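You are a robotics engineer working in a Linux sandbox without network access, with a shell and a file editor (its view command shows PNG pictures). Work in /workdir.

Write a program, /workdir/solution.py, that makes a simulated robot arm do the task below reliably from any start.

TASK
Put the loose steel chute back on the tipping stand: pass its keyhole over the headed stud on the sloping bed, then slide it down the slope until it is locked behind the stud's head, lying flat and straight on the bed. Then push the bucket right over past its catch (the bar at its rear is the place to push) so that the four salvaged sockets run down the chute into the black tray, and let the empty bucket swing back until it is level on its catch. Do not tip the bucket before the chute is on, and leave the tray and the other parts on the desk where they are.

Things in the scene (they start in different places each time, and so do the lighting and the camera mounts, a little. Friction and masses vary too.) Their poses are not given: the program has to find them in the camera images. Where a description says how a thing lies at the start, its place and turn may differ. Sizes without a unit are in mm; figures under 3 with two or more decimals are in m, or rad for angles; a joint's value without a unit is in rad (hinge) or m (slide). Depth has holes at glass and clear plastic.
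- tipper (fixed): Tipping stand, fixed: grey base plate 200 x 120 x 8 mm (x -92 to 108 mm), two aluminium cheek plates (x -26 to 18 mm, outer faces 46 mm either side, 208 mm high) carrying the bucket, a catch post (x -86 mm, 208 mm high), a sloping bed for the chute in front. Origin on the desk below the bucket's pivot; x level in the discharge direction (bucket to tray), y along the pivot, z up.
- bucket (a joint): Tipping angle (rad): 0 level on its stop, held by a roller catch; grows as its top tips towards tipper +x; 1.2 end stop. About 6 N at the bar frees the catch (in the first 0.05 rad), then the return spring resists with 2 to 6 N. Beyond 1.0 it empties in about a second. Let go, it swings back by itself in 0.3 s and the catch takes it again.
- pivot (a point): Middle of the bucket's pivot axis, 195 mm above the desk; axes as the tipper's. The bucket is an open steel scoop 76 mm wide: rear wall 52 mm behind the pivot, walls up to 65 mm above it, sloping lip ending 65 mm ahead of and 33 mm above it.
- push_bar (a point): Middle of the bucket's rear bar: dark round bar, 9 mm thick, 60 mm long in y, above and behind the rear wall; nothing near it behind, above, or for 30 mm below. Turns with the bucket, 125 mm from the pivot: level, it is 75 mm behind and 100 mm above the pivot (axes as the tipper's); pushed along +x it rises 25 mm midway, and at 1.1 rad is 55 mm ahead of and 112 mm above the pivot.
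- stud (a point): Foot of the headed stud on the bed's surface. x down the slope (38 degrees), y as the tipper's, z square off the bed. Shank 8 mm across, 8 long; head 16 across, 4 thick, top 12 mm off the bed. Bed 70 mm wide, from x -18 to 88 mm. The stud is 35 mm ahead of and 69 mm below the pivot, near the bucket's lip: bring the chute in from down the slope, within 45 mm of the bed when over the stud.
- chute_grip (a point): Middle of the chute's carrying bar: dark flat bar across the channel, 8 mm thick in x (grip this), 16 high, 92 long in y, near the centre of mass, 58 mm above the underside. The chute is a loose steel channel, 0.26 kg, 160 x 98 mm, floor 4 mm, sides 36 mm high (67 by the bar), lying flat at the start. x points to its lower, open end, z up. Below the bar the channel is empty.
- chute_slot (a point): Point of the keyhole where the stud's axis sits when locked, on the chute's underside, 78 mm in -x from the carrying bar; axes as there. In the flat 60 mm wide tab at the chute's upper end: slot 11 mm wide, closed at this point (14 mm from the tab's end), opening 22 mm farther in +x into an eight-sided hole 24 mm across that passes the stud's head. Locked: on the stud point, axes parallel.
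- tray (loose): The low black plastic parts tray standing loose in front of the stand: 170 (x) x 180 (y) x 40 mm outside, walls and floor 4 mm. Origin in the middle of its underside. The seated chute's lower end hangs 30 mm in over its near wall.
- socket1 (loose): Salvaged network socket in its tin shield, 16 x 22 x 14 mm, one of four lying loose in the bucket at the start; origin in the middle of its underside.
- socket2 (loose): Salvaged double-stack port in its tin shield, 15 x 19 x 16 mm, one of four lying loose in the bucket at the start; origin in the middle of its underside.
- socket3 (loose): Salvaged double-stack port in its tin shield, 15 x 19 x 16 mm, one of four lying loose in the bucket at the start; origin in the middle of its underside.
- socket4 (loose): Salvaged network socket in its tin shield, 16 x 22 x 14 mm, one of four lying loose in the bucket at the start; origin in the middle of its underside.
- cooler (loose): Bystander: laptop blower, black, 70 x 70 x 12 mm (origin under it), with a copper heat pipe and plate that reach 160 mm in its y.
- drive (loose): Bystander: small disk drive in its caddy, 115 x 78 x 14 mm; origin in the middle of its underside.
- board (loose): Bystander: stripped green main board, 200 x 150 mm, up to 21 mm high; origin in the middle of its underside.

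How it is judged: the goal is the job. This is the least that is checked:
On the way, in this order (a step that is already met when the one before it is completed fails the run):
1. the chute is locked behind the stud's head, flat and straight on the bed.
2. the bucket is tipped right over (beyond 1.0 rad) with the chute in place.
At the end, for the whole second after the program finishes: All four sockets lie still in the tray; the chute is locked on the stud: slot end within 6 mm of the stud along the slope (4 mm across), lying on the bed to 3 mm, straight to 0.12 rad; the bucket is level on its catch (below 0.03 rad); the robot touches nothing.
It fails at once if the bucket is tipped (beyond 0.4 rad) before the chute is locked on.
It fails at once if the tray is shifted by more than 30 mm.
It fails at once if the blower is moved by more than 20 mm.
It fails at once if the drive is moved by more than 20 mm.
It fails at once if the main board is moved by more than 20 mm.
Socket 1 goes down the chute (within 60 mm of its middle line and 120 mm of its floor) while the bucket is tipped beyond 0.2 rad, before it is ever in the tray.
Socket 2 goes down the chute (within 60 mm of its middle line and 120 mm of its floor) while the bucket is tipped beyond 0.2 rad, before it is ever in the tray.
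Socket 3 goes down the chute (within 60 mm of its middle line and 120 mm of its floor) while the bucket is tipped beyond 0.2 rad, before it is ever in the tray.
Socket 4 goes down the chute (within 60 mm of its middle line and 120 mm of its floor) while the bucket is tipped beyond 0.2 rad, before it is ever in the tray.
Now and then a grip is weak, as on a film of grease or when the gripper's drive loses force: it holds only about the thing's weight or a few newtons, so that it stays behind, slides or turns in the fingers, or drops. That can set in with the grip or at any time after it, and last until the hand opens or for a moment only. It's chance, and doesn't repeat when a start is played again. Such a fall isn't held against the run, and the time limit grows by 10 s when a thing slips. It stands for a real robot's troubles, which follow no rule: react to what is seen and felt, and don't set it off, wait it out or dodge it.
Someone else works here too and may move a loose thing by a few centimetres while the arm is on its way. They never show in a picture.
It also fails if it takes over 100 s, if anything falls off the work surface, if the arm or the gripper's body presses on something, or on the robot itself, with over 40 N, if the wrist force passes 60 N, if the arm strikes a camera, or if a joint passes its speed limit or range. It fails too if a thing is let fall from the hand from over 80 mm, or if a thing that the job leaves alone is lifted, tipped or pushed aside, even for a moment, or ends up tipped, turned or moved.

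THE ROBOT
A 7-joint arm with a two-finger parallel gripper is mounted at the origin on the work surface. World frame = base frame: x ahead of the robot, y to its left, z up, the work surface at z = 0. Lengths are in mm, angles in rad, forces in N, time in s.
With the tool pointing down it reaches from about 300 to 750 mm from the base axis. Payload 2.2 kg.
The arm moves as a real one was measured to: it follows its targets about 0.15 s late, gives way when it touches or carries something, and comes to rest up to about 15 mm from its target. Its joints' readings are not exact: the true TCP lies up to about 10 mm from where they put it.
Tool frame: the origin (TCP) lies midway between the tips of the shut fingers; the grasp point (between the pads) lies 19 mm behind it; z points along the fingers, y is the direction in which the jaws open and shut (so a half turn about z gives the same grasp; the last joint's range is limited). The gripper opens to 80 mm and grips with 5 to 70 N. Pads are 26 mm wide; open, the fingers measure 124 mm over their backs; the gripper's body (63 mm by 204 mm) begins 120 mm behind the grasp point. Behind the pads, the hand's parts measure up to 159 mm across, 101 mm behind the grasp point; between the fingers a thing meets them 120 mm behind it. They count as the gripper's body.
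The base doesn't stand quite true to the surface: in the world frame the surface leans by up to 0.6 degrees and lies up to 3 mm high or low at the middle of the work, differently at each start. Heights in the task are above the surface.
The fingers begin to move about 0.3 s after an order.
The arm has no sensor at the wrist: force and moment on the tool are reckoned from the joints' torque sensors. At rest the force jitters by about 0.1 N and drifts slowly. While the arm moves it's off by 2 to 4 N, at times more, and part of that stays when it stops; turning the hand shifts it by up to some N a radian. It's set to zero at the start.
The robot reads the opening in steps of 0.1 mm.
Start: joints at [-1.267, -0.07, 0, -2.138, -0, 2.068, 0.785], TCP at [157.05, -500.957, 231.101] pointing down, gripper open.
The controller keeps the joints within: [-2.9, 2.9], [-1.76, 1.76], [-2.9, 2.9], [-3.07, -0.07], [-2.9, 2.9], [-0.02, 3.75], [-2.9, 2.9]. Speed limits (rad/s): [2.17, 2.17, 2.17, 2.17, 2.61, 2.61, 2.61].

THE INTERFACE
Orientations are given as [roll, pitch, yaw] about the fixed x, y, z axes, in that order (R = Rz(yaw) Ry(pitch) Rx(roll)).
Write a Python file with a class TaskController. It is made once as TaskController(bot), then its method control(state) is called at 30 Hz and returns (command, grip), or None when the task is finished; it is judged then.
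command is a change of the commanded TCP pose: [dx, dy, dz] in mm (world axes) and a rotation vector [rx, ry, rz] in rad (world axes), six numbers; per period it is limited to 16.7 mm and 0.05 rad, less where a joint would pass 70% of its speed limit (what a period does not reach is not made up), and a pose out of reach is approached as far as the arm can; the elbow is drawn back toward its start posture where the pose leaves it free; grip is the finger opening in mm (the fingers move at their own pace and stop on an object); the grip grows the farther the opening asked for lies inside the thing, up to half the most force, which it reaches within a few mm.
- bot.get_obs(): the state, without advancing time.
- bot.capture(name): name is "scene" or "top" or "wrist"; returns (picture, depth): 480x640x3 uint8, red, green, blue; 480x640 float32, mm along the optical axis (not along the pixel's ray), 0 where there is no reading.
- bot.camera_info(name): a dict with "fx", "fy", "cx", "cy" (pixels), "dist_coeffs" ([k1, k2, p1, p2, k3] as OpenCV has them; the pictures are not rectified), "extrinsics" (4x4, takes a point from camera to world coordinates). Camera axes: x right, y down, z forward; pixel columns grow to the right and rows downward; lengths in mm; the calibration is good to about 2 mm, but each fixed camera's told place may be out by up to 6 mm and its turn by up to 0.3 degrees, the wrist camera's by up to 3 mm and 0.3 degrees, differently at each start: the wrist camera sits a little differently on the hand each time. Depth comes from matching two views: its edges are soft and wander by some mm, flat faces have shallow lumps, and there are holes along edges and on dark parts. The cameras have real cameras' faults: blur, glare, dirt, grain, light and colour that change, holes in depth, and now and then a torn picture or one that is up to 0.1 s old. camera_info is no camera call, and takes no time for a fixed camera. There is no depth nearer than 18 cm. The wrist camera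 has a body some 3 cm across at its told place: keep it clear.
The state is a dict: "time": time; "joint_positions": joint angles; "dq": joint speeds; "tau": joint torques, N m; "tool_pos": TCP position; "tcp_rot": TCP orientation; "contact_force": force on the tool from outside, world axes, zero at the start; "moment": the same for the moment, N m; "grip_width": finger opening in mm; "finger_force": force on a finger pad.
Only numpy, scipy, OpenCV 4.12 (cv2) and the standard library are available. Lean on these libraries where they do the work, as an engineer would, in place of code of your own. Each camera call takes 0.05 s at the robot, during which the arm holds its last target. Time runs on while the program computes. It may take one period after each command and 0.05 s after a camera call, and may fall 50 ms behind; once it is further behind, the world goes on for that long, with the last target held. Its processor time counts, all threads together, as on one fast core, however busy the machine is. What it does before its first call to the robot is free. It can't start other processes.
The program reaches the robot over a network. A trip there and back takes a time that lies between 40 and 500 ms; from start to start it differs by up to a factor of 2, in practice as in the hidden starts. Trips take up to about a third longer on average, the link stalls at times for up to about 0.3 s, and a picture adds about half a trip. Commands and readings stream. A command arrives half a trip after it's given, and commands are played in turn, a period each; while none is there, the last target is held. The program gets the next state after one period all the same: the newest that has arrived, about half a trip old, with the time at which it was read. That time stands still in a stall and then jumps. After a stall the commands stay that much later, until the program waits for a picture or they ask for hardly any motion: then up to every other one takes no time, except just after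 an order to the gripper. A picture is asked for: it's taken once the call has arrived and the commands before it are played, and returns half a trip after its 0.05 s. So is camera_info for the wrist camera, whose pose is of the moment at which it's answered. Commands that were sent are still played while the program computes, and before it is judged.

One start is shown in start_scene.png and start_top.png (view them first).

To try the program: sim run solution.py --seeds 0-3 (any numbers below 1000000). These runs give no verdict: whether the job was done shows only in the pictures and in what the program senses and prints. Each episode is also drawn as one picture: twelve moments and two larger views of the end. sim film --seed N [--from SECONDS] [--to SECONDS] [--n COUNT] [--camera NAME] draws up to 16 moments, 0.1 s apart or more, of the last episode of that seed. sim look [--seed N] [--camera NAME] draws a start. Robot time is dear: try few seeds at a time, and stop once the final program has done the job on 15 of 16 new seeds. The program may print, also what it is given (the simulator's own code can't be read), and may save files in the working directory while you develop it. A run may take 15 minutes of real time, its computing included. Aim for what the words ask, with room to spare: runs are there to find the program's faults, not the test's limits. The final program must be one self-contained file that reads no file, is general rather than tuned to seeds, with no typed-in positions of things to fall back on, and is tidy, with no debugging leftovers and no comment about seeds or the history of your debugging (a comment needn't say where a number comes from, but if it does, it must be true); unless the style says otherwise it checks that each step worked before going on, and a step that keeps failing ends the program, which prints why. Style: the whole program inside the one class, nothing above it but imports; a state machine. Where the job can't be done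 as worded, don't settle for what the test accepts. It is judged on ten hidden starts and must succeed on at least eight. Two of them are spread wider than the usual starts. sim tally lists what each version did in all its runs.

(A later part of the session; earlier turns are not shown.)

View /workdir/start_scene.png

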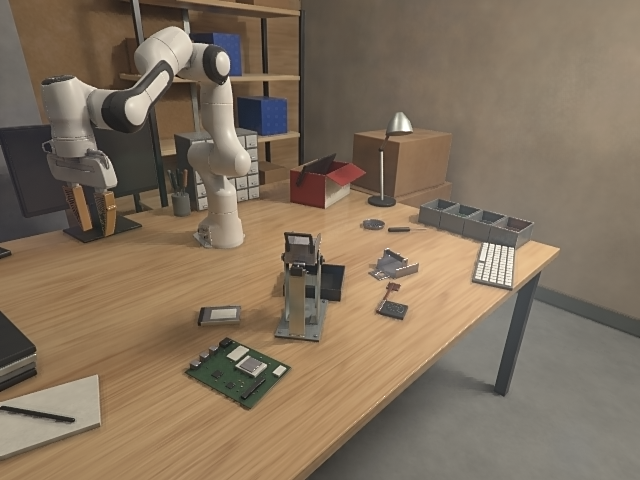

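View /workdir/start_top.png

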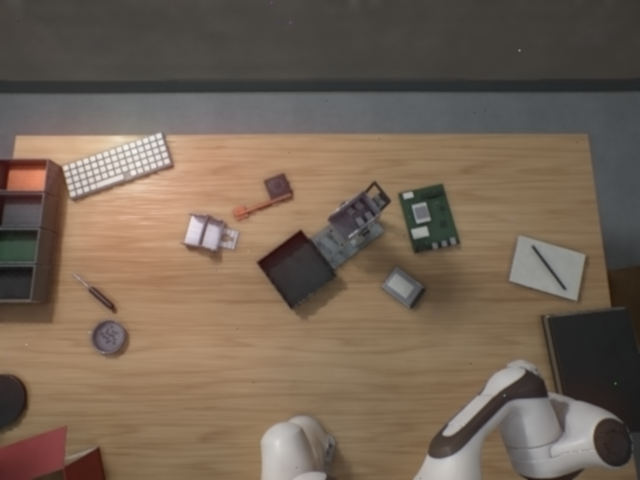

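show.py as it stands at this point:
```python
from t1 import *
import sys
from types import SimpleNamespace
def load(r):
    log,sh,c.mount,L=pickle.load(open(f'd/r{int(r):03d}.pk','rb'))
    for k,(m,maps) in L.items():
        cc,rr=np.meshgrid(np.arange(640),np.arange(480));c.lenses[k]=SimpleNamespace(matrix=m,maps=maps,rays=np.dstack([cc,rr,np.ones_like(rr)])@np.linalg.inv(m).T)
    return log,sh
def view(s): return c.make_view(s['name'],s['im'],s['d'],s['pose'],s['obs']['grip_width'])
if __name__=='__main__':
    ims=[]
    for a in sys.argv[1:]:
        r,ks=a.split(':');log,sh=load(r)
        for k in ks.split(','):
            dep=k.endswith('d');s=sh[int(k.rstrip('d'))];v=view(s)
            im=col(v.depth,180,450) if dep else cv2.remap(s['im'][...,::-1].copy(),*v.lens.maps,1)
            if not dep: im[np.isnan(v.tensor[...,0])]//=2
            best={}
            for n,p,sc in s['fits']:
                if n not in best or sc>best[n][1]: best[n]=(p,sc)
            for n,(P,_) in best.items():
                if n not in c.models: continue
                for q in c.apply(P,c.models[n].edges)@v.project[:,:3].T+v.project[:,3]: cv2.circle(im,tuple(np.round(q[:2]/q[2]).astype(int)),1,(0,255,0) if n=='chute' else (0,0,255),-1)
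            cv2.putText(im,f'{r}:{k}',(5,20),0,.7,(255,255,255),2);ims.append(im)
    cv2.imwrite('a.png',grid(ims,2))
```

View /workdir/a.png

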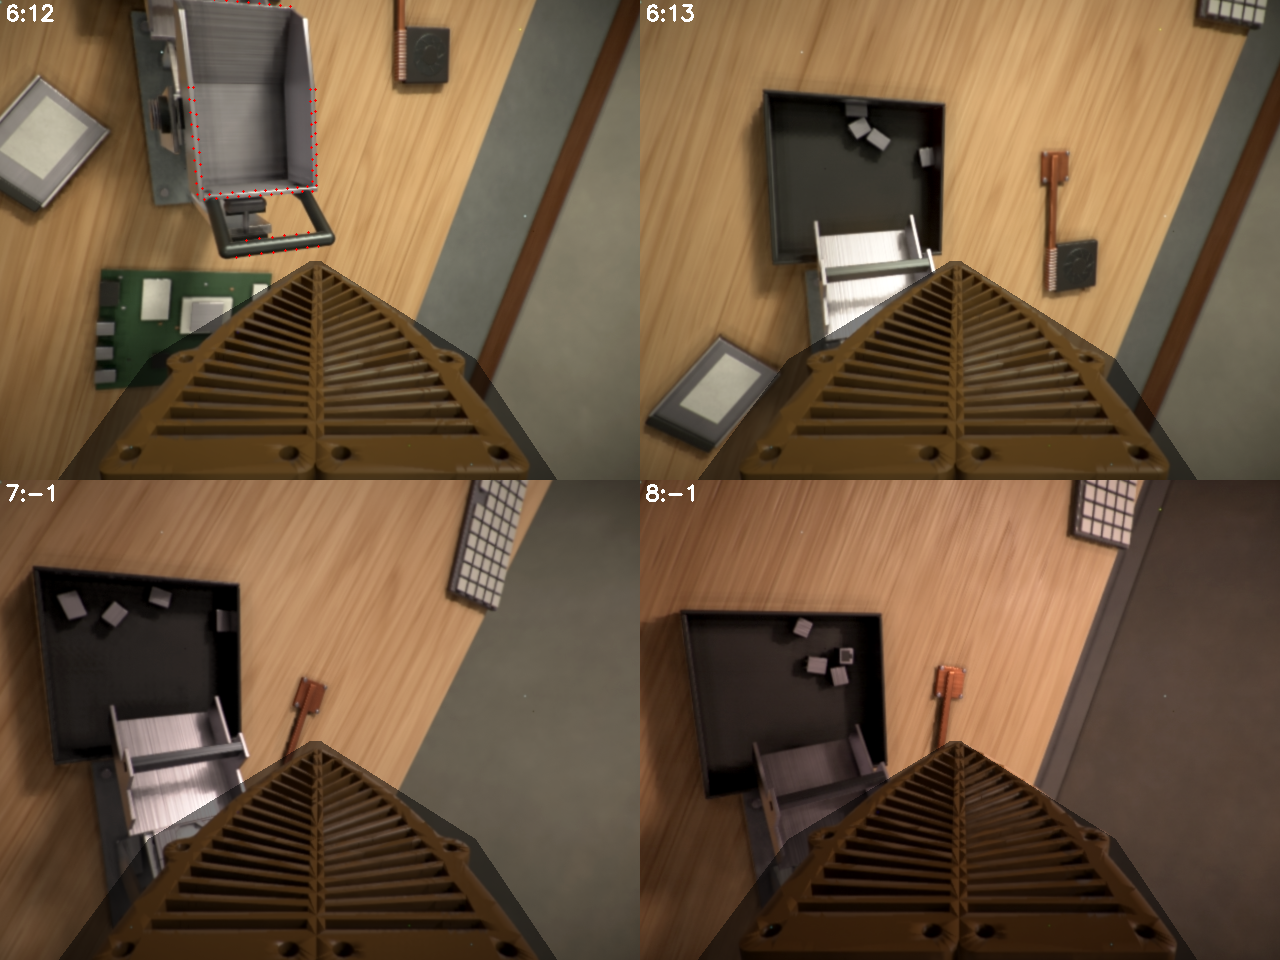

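```bash
cd /workdir; cat solution.py dbg.py > ex.py; cat >> ex.py <<'E'
_C=TaskController
class TaskController(_C):
    def survey(s):
        yield from s.tick()
        s.stand=s.spot_stand(s.look('top'));s.grip=0;s.bucket=s.stand@s.frame(z=195);s.lean=0
        yield from s.go(s.frame(330,-330,390,np.pi,0,-.6),s.above_bucket(-90,160))
        for i in range(2):
            s.bucket=s.fit(s.look(),'bucket',s.bucket,25,(.03,.04,.15)).pose
        R=s.bucket[:3,:3]
        for name,v,back,ax,ay,f in (('fast',200,40,0,0,0),('ditx',15,10,8,0,3),('dity',15,10,0,8,2),('slow',15,10,0,0,0),('med',90,25,0,0,0),('ditx5',15,10,10,0,5),('vfast',320,60,0,0,0),('pump',12,10,15,0,1.2)):
            yield from s.go(s.behind_bar(0,back+10,50),s.behind_bar(0,back),speed=200)
            T=s.target;t0=s.obs['time'];pk=0;d=0;k=0
            while True:
                k+=1;d=min(d+v/30*min(1,k/4),back+100);e=max(d-back,0);w=np.sin(2*np.pi*f*k/30)
                s.target=s.shifted(T,np.r_[R@[d+ax*w,ay*w,.2*e],0,0,0]);yield
                x=s.apply(inv(s.bucket),s.tcp[:3,3])[0];pk=max(pk,s.obs['finger_force'])
                if x>-65 or k*v/30>back+100+v: break
            yield from s.pause(.3)
            s.p('TRIAL',name,'peak %.1f t %.1f d %.0f x %.0f ff %.1f'%(2*pk,s.obs['time']-t0,d-back,x,s.obs['finger_force']))
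            yield from s.go(s.behind_bar(.9),speed=150)
            yield from s.go(s.behind_bar(.9,0,70),s.above_bucket(-80,160),speed=250)
            s.fit(s.look(),'bucket',s.bucket,4,(0,.25,0))
        return 'done'
E
sim run ex.py --seeds 4-4; grep -E "TRIAL|fit" d/r009.txt;  python3 show.py 8:10,12,13,14
```

View /workdir/a.png

```text
seed 4: ran (78.58 s, 0.12 s of it while the program computed)
  peaks (forces smoothed over 0.04 s; joint_speed as a share of its limit): {'wrist_N': 42.1, 'joint_speed': 0.63}
  printed:
    Done: the chute is locked on, the bucket is empty and level.
    /workdir/d/r009 end 76.8
seed 4 drawn, picture: /workdir/pics/film_23_4.png
1 run
5.7    fit bucket [-20.2  -6.    2.9] [-10.4  20.  -63.6] [ 83 100  73]
6.0    fit bucket [0.4 1.4 0.4] [25.2 -1.8  7.3] [ 84 100  75]
9.0 TRIAL fast peak 32.1 t 1.2 d 100 x -57 ff 2.0
12.1    fit bucket [-0.2 -0.4  0.3] [ 0.   2.7 -0. ] [ 88 100  64]
18.6 TRIAL ditx peak 32.3 t 5.1 d 62 x -62 ff 1.8
21.8    fit bucket [-0.3 -0.2  0.4] [ 0.   2.4 -0. ] [ 88 100  64]
28.2 TRIAL dity peak 29.6 t 5.0 d 60 x -65 ff 1.8
31.4    fit bucket [ 0.3 -0.3  0.4] [ 0.  -5.6 -0. ] [ 88 100  64]
39.7 TRIAL slow peak 42.0 t 6.9 d 88 x -62 ff 2.0
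43.0    fit bucket [-0.2 -0.2  0.3] [ 0.  -1.2 -0. ] [ 87 100  65]
46.4 TRIAL med peak 35.0 t 1.7 d 100 x -53 ff 2.5
49.6    fit bucket [ 0.  -0.3  0.6] [ 0.  -1.6 -0. ] [ 86 100  64]
56.5 TRIAL ditx5 peak 37.4 t 5.5 d 67 x -61 ff 1.8
59.6    fit bucket [-0.2 -0.4  0.5] [ 0.  -0.5 -0. ] [ 86 100  65]
62.6 TRIAL vfast peak 37.0 t 1.1 d 100 x -42 ff 2.0
65.7    fit bucket [-0.2 -0.5  0.9] [ 0.   1.2 -0. ] [ 87 100  63]
73.6 TRIAL pump peak 40.6 t 6.7 d 67 x -54 ff 1.7
77.1    fit bucket [-0.4 -0.5  0.7] [ 0.   3.4 -0. ] [ 88 100  63]
```

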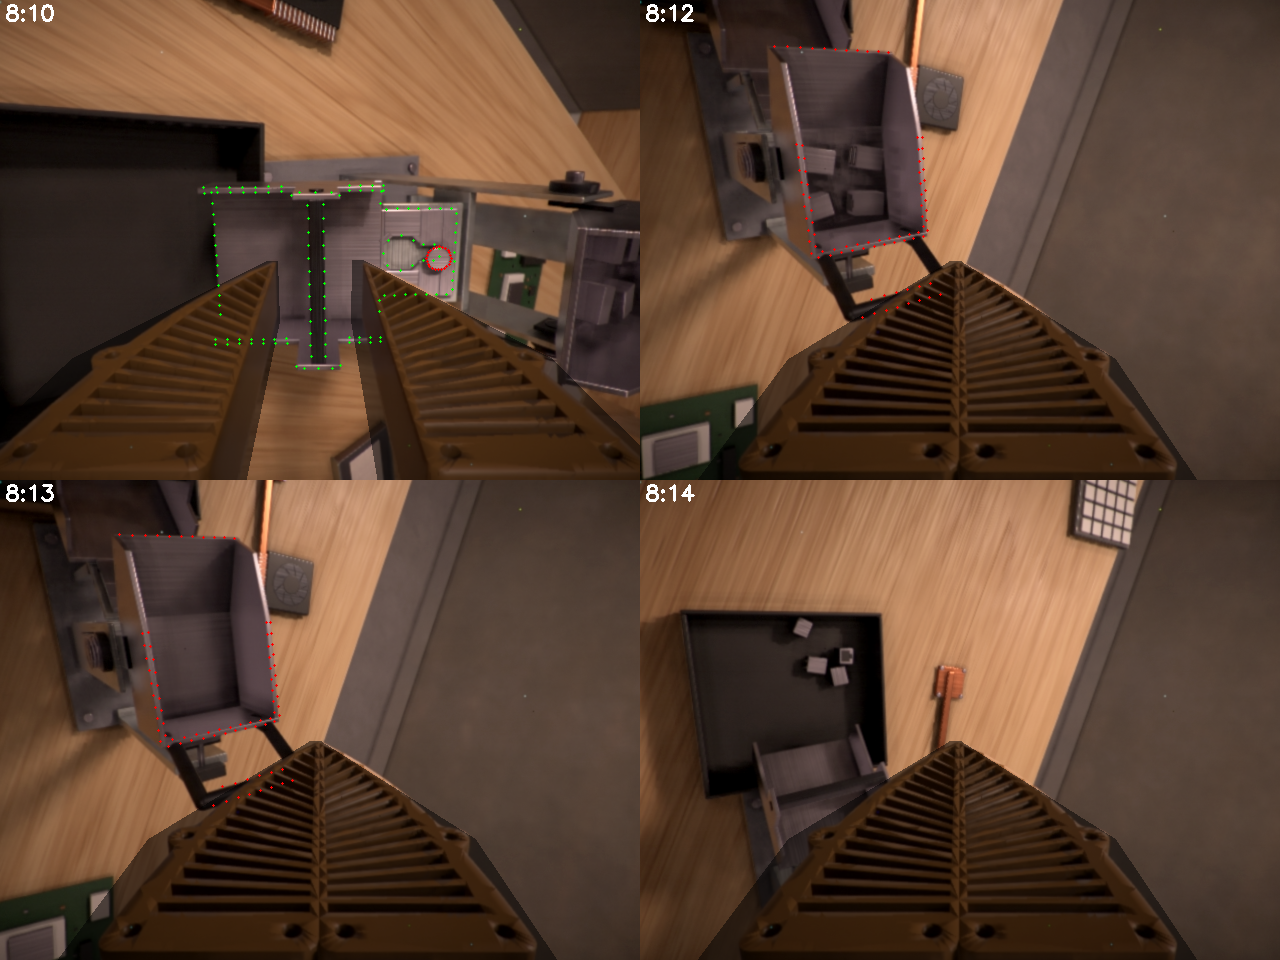

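```bash
cd /workdir; python3 - <<'E'
from show import *
from scipy.spatial.transform import Rotation as Rot
log,sh=load(9);S=sh[2]['fits'][0][1];Si=np.linalg.inv(S)
im=np.full((900,1400,3),255,'u1')
for i,(a,b) in enumerate(((7.8,9),(13.5,18.6),(23.2,28.2),(32.8,39.7),(44.7,46.4),(51,56.5),(61.5,62.6),(66.9,73.6))):
    P=[]
    for st,T,_,_ in log:
        if a<st['time']<b:
            A=Si@c.frame(*st['tool_pos'],*st['tcp_rot']);z=(100-A[2,3]-13*A[2,0])/A[2,2];p=c.apply(A,[13,0,z]);P.append((350*(i%4)+(p[0]+85)*20,450*(i//4)+430-st['finger_force']*2*9))
    P=np.array(P);P=P[(P[:,0]>350*(i%4))&(P[:,0]<350*(i%4)+350)].astype('i4');cv2.polylines(im,[P],False,(0,0,0))
    for p in P: cv2.circle(im,tuple(p),2,(0,0,255))
for y in range(0,50,10):
    for o in (0,450): cv2.line(im,(0,o+430-9*y),(1400,o+430-9*y),(200,200,200))
cv2.imwrite('b.png',im)
log,sh=load(8)
C=[f[1] for f in sh[10]['fits'] if f[0]=='chute'][0]
for k in (11,12,13,14):
    f=c.fit(view(sh[k]),'chute',C,25,(.05,.05,.4),3);d=np.linalg.inv(C)@f.pose;print(k,d[:3,3],Rot.from_matrix(d[:3,:3]).as_rotvec(),f.agreement)
S=sh[10]['stand'];np.set_printoptions(precision=1)
for st,T,_,_ in log[::4]:
    if 26.5<st['time']<34: print('%.2f'%st['time'],c.apply(np.linalg.inv(S),T[:3,3]),c.apply(np.linalg.inv(S),st['tool_pos']),st['contact_force']@S[:3,:3],round(st['finger_force'],1),round(st['grip_width']),st['joint_positions'],st['dq'])
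E
```

View /workdir/b.png

```text
11 [23.99 21.67 -2.65] [ 0.04  0.03 -0.24] [0.05 0.82 0.03]
12 [-21.08  -0.17  -5.56] [ 0.02 -0.01 -0.22] [0.68 0.68 0.07]
13 [-22.55   7.74  -5.54] [-0.03 -0.01 -0.08] [0.56 0.91 0.12]
14 [-3.12  3.88 -1.55] [ 0.02  0.01 -0.02] [0.81 1.   0.56]
26.94 [118.3  -7.2  99.9] [119.2   0.3 100.9] [-0.3  2.6  0.3] 35.0 6 [ 0.4  0.2 -0.2 -2.2 -1.   2.4  1.3] [ 0.  0.  0. -0. -0. -0. -0.]
27.09 [118.3  -7.2  99.9] [119.2   0.3 100.9] [-0.3  2.5  0.2] 35.0 6 [ 0.4  0.2 -0.2 -2.2 -1.   2.4  1.3] [-0. -0.  0. -0. -0.  0.  0.]
27.37 [118.3  -7.2  99.9] [119.3   0.2 100.8] [-1.1  1.5 -0.6] 0.0 11 [ 0.4  0.2 -0.2 -2.2 -1.   2.4  1.3] [ 0.  0.  0.  0. -0. -0.  0.]
27.52 [118.3  -7.2  99.9] [119.2   0.2 100.7] [-1.1  1.5 -0.4] 0.0 25 [ 0.4  0.2 -0.2 -2.2 -1.   2.4  1.3] [ 0. -0. -0. -0. -0.  0. -0.]
27.65 [118.3  -7.2  99.9] [119.1   0.2 100.7] [-1.1  1.6 -0.3] 0.0 37 [ 0.4  0.2 -0.2 -2.2 -1.   2.4  1.3] [-0. -0.  0.  0. -0.  0. -0.]
27.77 [118.3  -7.2  99.9] [119.2   0.2 100.7] [-1.1  1.6 -0.5] 0.0 40 [ 0.4  0.2 -0.2 -2.2 -1.   2.4  1.3] [ 0.  0. -0. -0. -0.  0.  0.]
27.92 [118.3  -7.2  99.9] [119.1   0.2 100.7] [-1.1  1.5 -0.6] 0.0 40 [ 0.4  0.2 -0.2 -2.2 -1.   2.4  1.3] [ 0. -0. -0. -0. -0.  0. -0.]
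28.05 [120.2  -6.8 102.3] [119.2   0.2 100.7] [-1.   1.5 -0.5] 0.0 40 [ 0.4  0.2 -0.2 -2.2 -1.   2.4  1.3] [-0. -0.  0. -0. -0. -0.  0.]
28.16 [125.3  -5.7 109.2] [119.2   0.2 100.7] [-1.   1.7 -0.6] 0.0 40 [ 0.4  0.2 -0.2 -2.2 -1.   2.4  1.3] [ 0. -0.  0. -0.  0.  0. -0.]
28.32 [133.7  -3.9 120.4] [119.5   0.  100.7] [-1.2  1.6 -1. ] 0.0 40 [ 0.4  0.2 -0.2 -2.2 -1.   2.4  1.3] [ 0. -0. -0.  0.  0. -0. -0.]
28.45 [144.6  -1.5 134.9] [121.2  -1.8 101.4] [-1.4  2.4 -0.4] 0.0 40 [ 0.4  0.2 -0.2 -2.2 -1.   2.4  1.3] [ 0. -0.  0.  0.  0.  0. -0.]
28.57 [153.    0.3 146.1] [125.6  -6.5 105.1] [-0.5  3.1 -0.7] 0.0 40 [ 0.4  0.2 -0.2 -2.2 -1.   2.4  1.3] [ 0.1 -0.1  0.  -0.  -0.  -0.   0. ]
28.71 [158.1   1.4 153. ] [133.8 -12.  116. ] [-1.2  2.1 -2. ] 0.0 40 [ 0.4  0.2 -0.1 -2.2 -1.   2.4  1.3] [ 0.1 -0.2  0.1 -0.   0.1 -0.2  0. ]
28.85 [159.9   1.8 155.4] [144.7 -13.6 133.8] [-1.7  2.1 -1.1] 0.0 40 [ 0.4  0.2 -0.1 -2.2 -0.9  2.4  1.3] [ 0.1 -0.3  0.1 -0.   0.2 -0.3 -0. ]
29.18 [159.9   1.8 155.4] [157.7  -7.4 153.6] [-0.7  2.2 -1.1] 0.0 40 [ 0.4  0.1 -0.1 -2.2 -0.9  2.3  1.3] [ 0. -0.  0. -0.  0. -0. -0.]
29.30 [159.9   1.8 155.4] [157.9  -6.5 153.1] [-0.6  1.3 -0.7] 0.0 40 [ 0.4  0.1 -0.1 -2.2 -0.9  2.3  1.3] [ 0.  0.  0. -0. -0.  0. -0.]
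29.46 [159.9   1.8 155.4] [157.9  -6.1 152.8] [-0.5  1.8 -0.8] 0.0 40 [ 0.4  0.1 -0.1 -2.2 -0.9  2.3  1.3] [-0.  0. -0.  0.  0. -0. -0.]
29.98 [165.1   1.7 162.1] [157.9  -6.1 152.8] [-0.6  2.2 -0.5] 0.0 40 [ 0.4  0.1 -0.1 -2.2 -0.9  2.3  1.3] [-0.  0. -0.  0. -0.  0. -0.]
30.11 [179.9   1.3 180.9] [157.9  -6.1 152.8] [-0.5  2.2 -0.5] 0.0 40 [ 0.4  0.1 -0.1 -2.2 -0.9  2.3  1.3] [ 0.  0. -0. -0.  0.  0. -0.]
30.23 [201.    0.8 209.4] [158.9  -6.1 153. ] [-1.2  2.4 -1. ] 0.0 40 [ 0.4  0.1 -0.1 -2.2 -0.9  2.3  1.3] [-0. -0.  0. -0.  0. -0. -0.]
30.38 [210.4   0.4 232.7] [167.1  -6.7 160.1] [-2.   1.6 -2.7] 0.0 38 [ 0.4  0.1 -0.1 -2.2 -0.9  2.3  1.3] [ 0.1 -0.2  0.2  0.   0.2 -0.3 -0.1]
30.51 [205.2   0.2 248.1] [184.6  -9.1 182. ] [-1.5  2.1 -2.5] 0.0 27 [ 0.4  0.1 -0.1 -2.2 -0.9  2.2  1.2] [ 0.2 -0.4  0.2  0.1  0.3 -0.5 -0.2]
30.64 [192.3   0.2 259.3] [205.1 -11.3 212.7] [ 0.4  1.5 -0.5] 0.0 13 [ 0.5  0.  -0.  -2.2 -0.8  2.2  1.2] [ 0.2 -0.4  0.1  0.   0.2 -0.4 -0.3]
30.76 [179.3   0.2 270.5] [211.9 -12.3 236.7] [ 2.1  0.7 -0.5] 0.0 3 [ 0.5 -0.  -0.  -2.2 -0.8  2.1  1.2] [-0.  -0.4 -0.  -0.1 -0.  -0.  -0.6]
30.90 [166.4   0.2 281.6] [201.7  -4.9 253.1] [ 0.1  1.2 -0.9] 0.0 1 [ 0.4 -0.1 -0.1 -2.2 -0.8  2.2  1. ] [-0.2 -0.4 -0.2 -0.4  0.   0.5 -1. ]
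31.04 [153.4   0.1 292.8] [183.   -1.7 261.2] [ 0.   1.3 -0.2] 0.0 1 [ 0.4 -0.1 -0.1 -2.3 -0.8  2.3  0.9] [-0.2 -0.4 -0.3 -0.4 -0.1  0.8 -1.2]
31.18 [140.5   0.1 304. ] [166.7  -0.9 271.3] [-0.9  2.9 -0.9] 0.0 1 [ 0.4 -0.2 -0.1 -2.4 -0.8  2.4  0.7] [-0.2 -0.4 -0.3 -0.4 -0.   0.8 -1.3]
31.27 [127.6   0.1 315.2] [155.7  -0.7 281.1] [-1.6  4.  -0.5] 0.0 1 [ 0.4 -0.2 -0.2 -2.4 -0.8  2.5  0.6] [-0.1 -0.4 -0.4 -0.3  0.1  0.8 -1.4]
31.43 [114.6   0.1 326.4] [139.9   1.  294.9] [-0.8  2.8 -1.2] 0.0 1 [ 0.4 -0.3 -0.2 -2.4 -0.8  2.6  0.3] [ 0.  -0.3 -0.5 -0.2  0.5  0.7 -1.8]
31.57 [101.7   0.1 337.6] [124.5   3.3 306.3] [-2.8  4.1 -0.2] 0.0 1 [ 0.4 -0.3 -0.3 -2.4 -0.7  2.6  0.1] [ 0.3 -0.2 -0.7 -0.1  0.7  0.4 -1.8]
31.70 [ 88.7   0.  348.8] [112.8   4.8 316. ] [-2.4  2.7 -0.8] 0.0 1 [ 0.4 -0.4 -0.4 -2.4 -0.6  2.7 -0.2] [ 0.6 -0.2 -0.9  0.   0.8  0.2 -1.8]
31.84 [ 72.1   0.  358.1] [103.7   6.5 324.1] [-3.   2.7 -0.8] 0.0 1 [ 0.5 -0.4 -0.6 -2.4 -0.5  2.7 -0.4] [ 0.7 -0.2 -1.   0.1  0.8  0.  -1.8]
31.97 [ 45.1   0.  362.1] [ 91.6   4.2 336.6] [-3.5  1.9 -0.2] 0.0 1 [ 0.6 -0.4 -0.7 -2.4 -0.4  2.7 -0.6] [ 0.8 -0.2 -1.1  0.3  0.7 -0.  -1.8]
32.11 [  8.1   0.  360.9] [ 75.    3.5 349.1] [-4.1  2.9 -1.3] 0.0 1 [ 0.8 -0.5 -0.8 -2.3 -0.3  2.7 -0.9] [ 0.8 -0.2 -1.   0.5  0.7 -0.5 -1.7]
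32.21 [-31.8  -0.  358.2] [ 62.8   4.8 355.1] [-2.7  1.5  0.7] 0.0 1 [ 0.8 -0.5 -0.9 -2.3 -0.2  2.6 -1.1] [ 0.7 -0.1 -0.9  0.6  0.6 -0.5 -1.5]
32.37 [-62.7   0.  356.2] [ 34.8   7.4 358.3] [-3.6  2.6 -0.9] 0.0 1 [ 0.9 -0.5 -1.1 -2.2 -0.1  2.5 -1.3] [ 0.7  0.1 -1.   0.6  0.6 -0.3 -1.1]
32.51 [-78.1  -0.  355.1] [ -1.2   9.6 353.9] [-4.4  2.6 -0.1] 0.0 1 [ 1.1 -0.5 -1.2 -2.1 -0.1  2.5 -1.4] [ 1.   0.2 -1.3  0.7  0.5 -0.2 -0.8]
32.82 [-80.  -0. 355.] [-71.2   4.4 348.9] [-5.5  2.  -0.9] 0.0 1 [ 1.4 -0.4 -1.6 -1.9 -0.   2.4 -1.5] [ 0.6 -0.  -0.6  0.4  0.  -0.2 -0.1]
32.95 [-80.  -0. 355.] [-76.2   0.7 350.7] [-5.2  2.  -1.7] 0.0 1 [ 1.4 -0.4 -1.6 -1.9 -0.   2.4 -1.5] [ 0.1 -0.  -0.1  0.1  0.  -0.1 -0. ]
33.08 [-80.  -0. 355.] [-75.1  -0.3 350.8] [-4.8  1.8 -1.1] 0.0 1 [ 1.4 -0.4 -1.7 -1.9 -0.   2.4 -1.5] [-0. -0. -0. -0. -0. -0. -0.]
33.22 [-80.  -0. 355.] [-75.2   0.  350.5] [-5.5  1.5 -1.1] 0.0 1 [ 1.4 -0.4 -1.7 -1.9 -0.   2.4 -1.5] [ 0. -0. -0.  0. -0. -0. -0.]
33.35 [-80.  -0. 355.] [-75.7   0.6 350.1] [-4.8  1.1 -1.4] 0.0 1 [ 1.4 -0.4 -1.7 -1.9 -0.   2.4 -1.5] [-0.  -0.   0.   0.  -0.1 -0.   0. ]
33.49 [-80.  -0. 355.] [-76.7   1.3 349.5] [-5.   1.5 -1.8] 0.0 1 [ 1.4 -0.4 -1.7 -1.9 -0.   2.4 -1.5] [-0.  -0.   0.   0.  -0.1 -0.  -0. ]
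33.61 [-80.  -0. 355.] [-77.4   1.8 349. ] [-4.9  1.8 -1.3] 0.0 1 [ 1.4 -0.4 -1.7 -1.9 -0.   2.4 -1.5] [ 0.  -0.   0.   0.  -0.1 -0.  -0. ]
33.75 [-80.  -0. 355.] [-77.9   2.  348.6] [-5.1  1.9 -1.1] 0.0 1 [ 1.4 -0.4 -1.7 -1.9 -0.1  2.4 -1.5] [ 0.  -0.   0.   0.  -0.1 -0.  -0. ]
```

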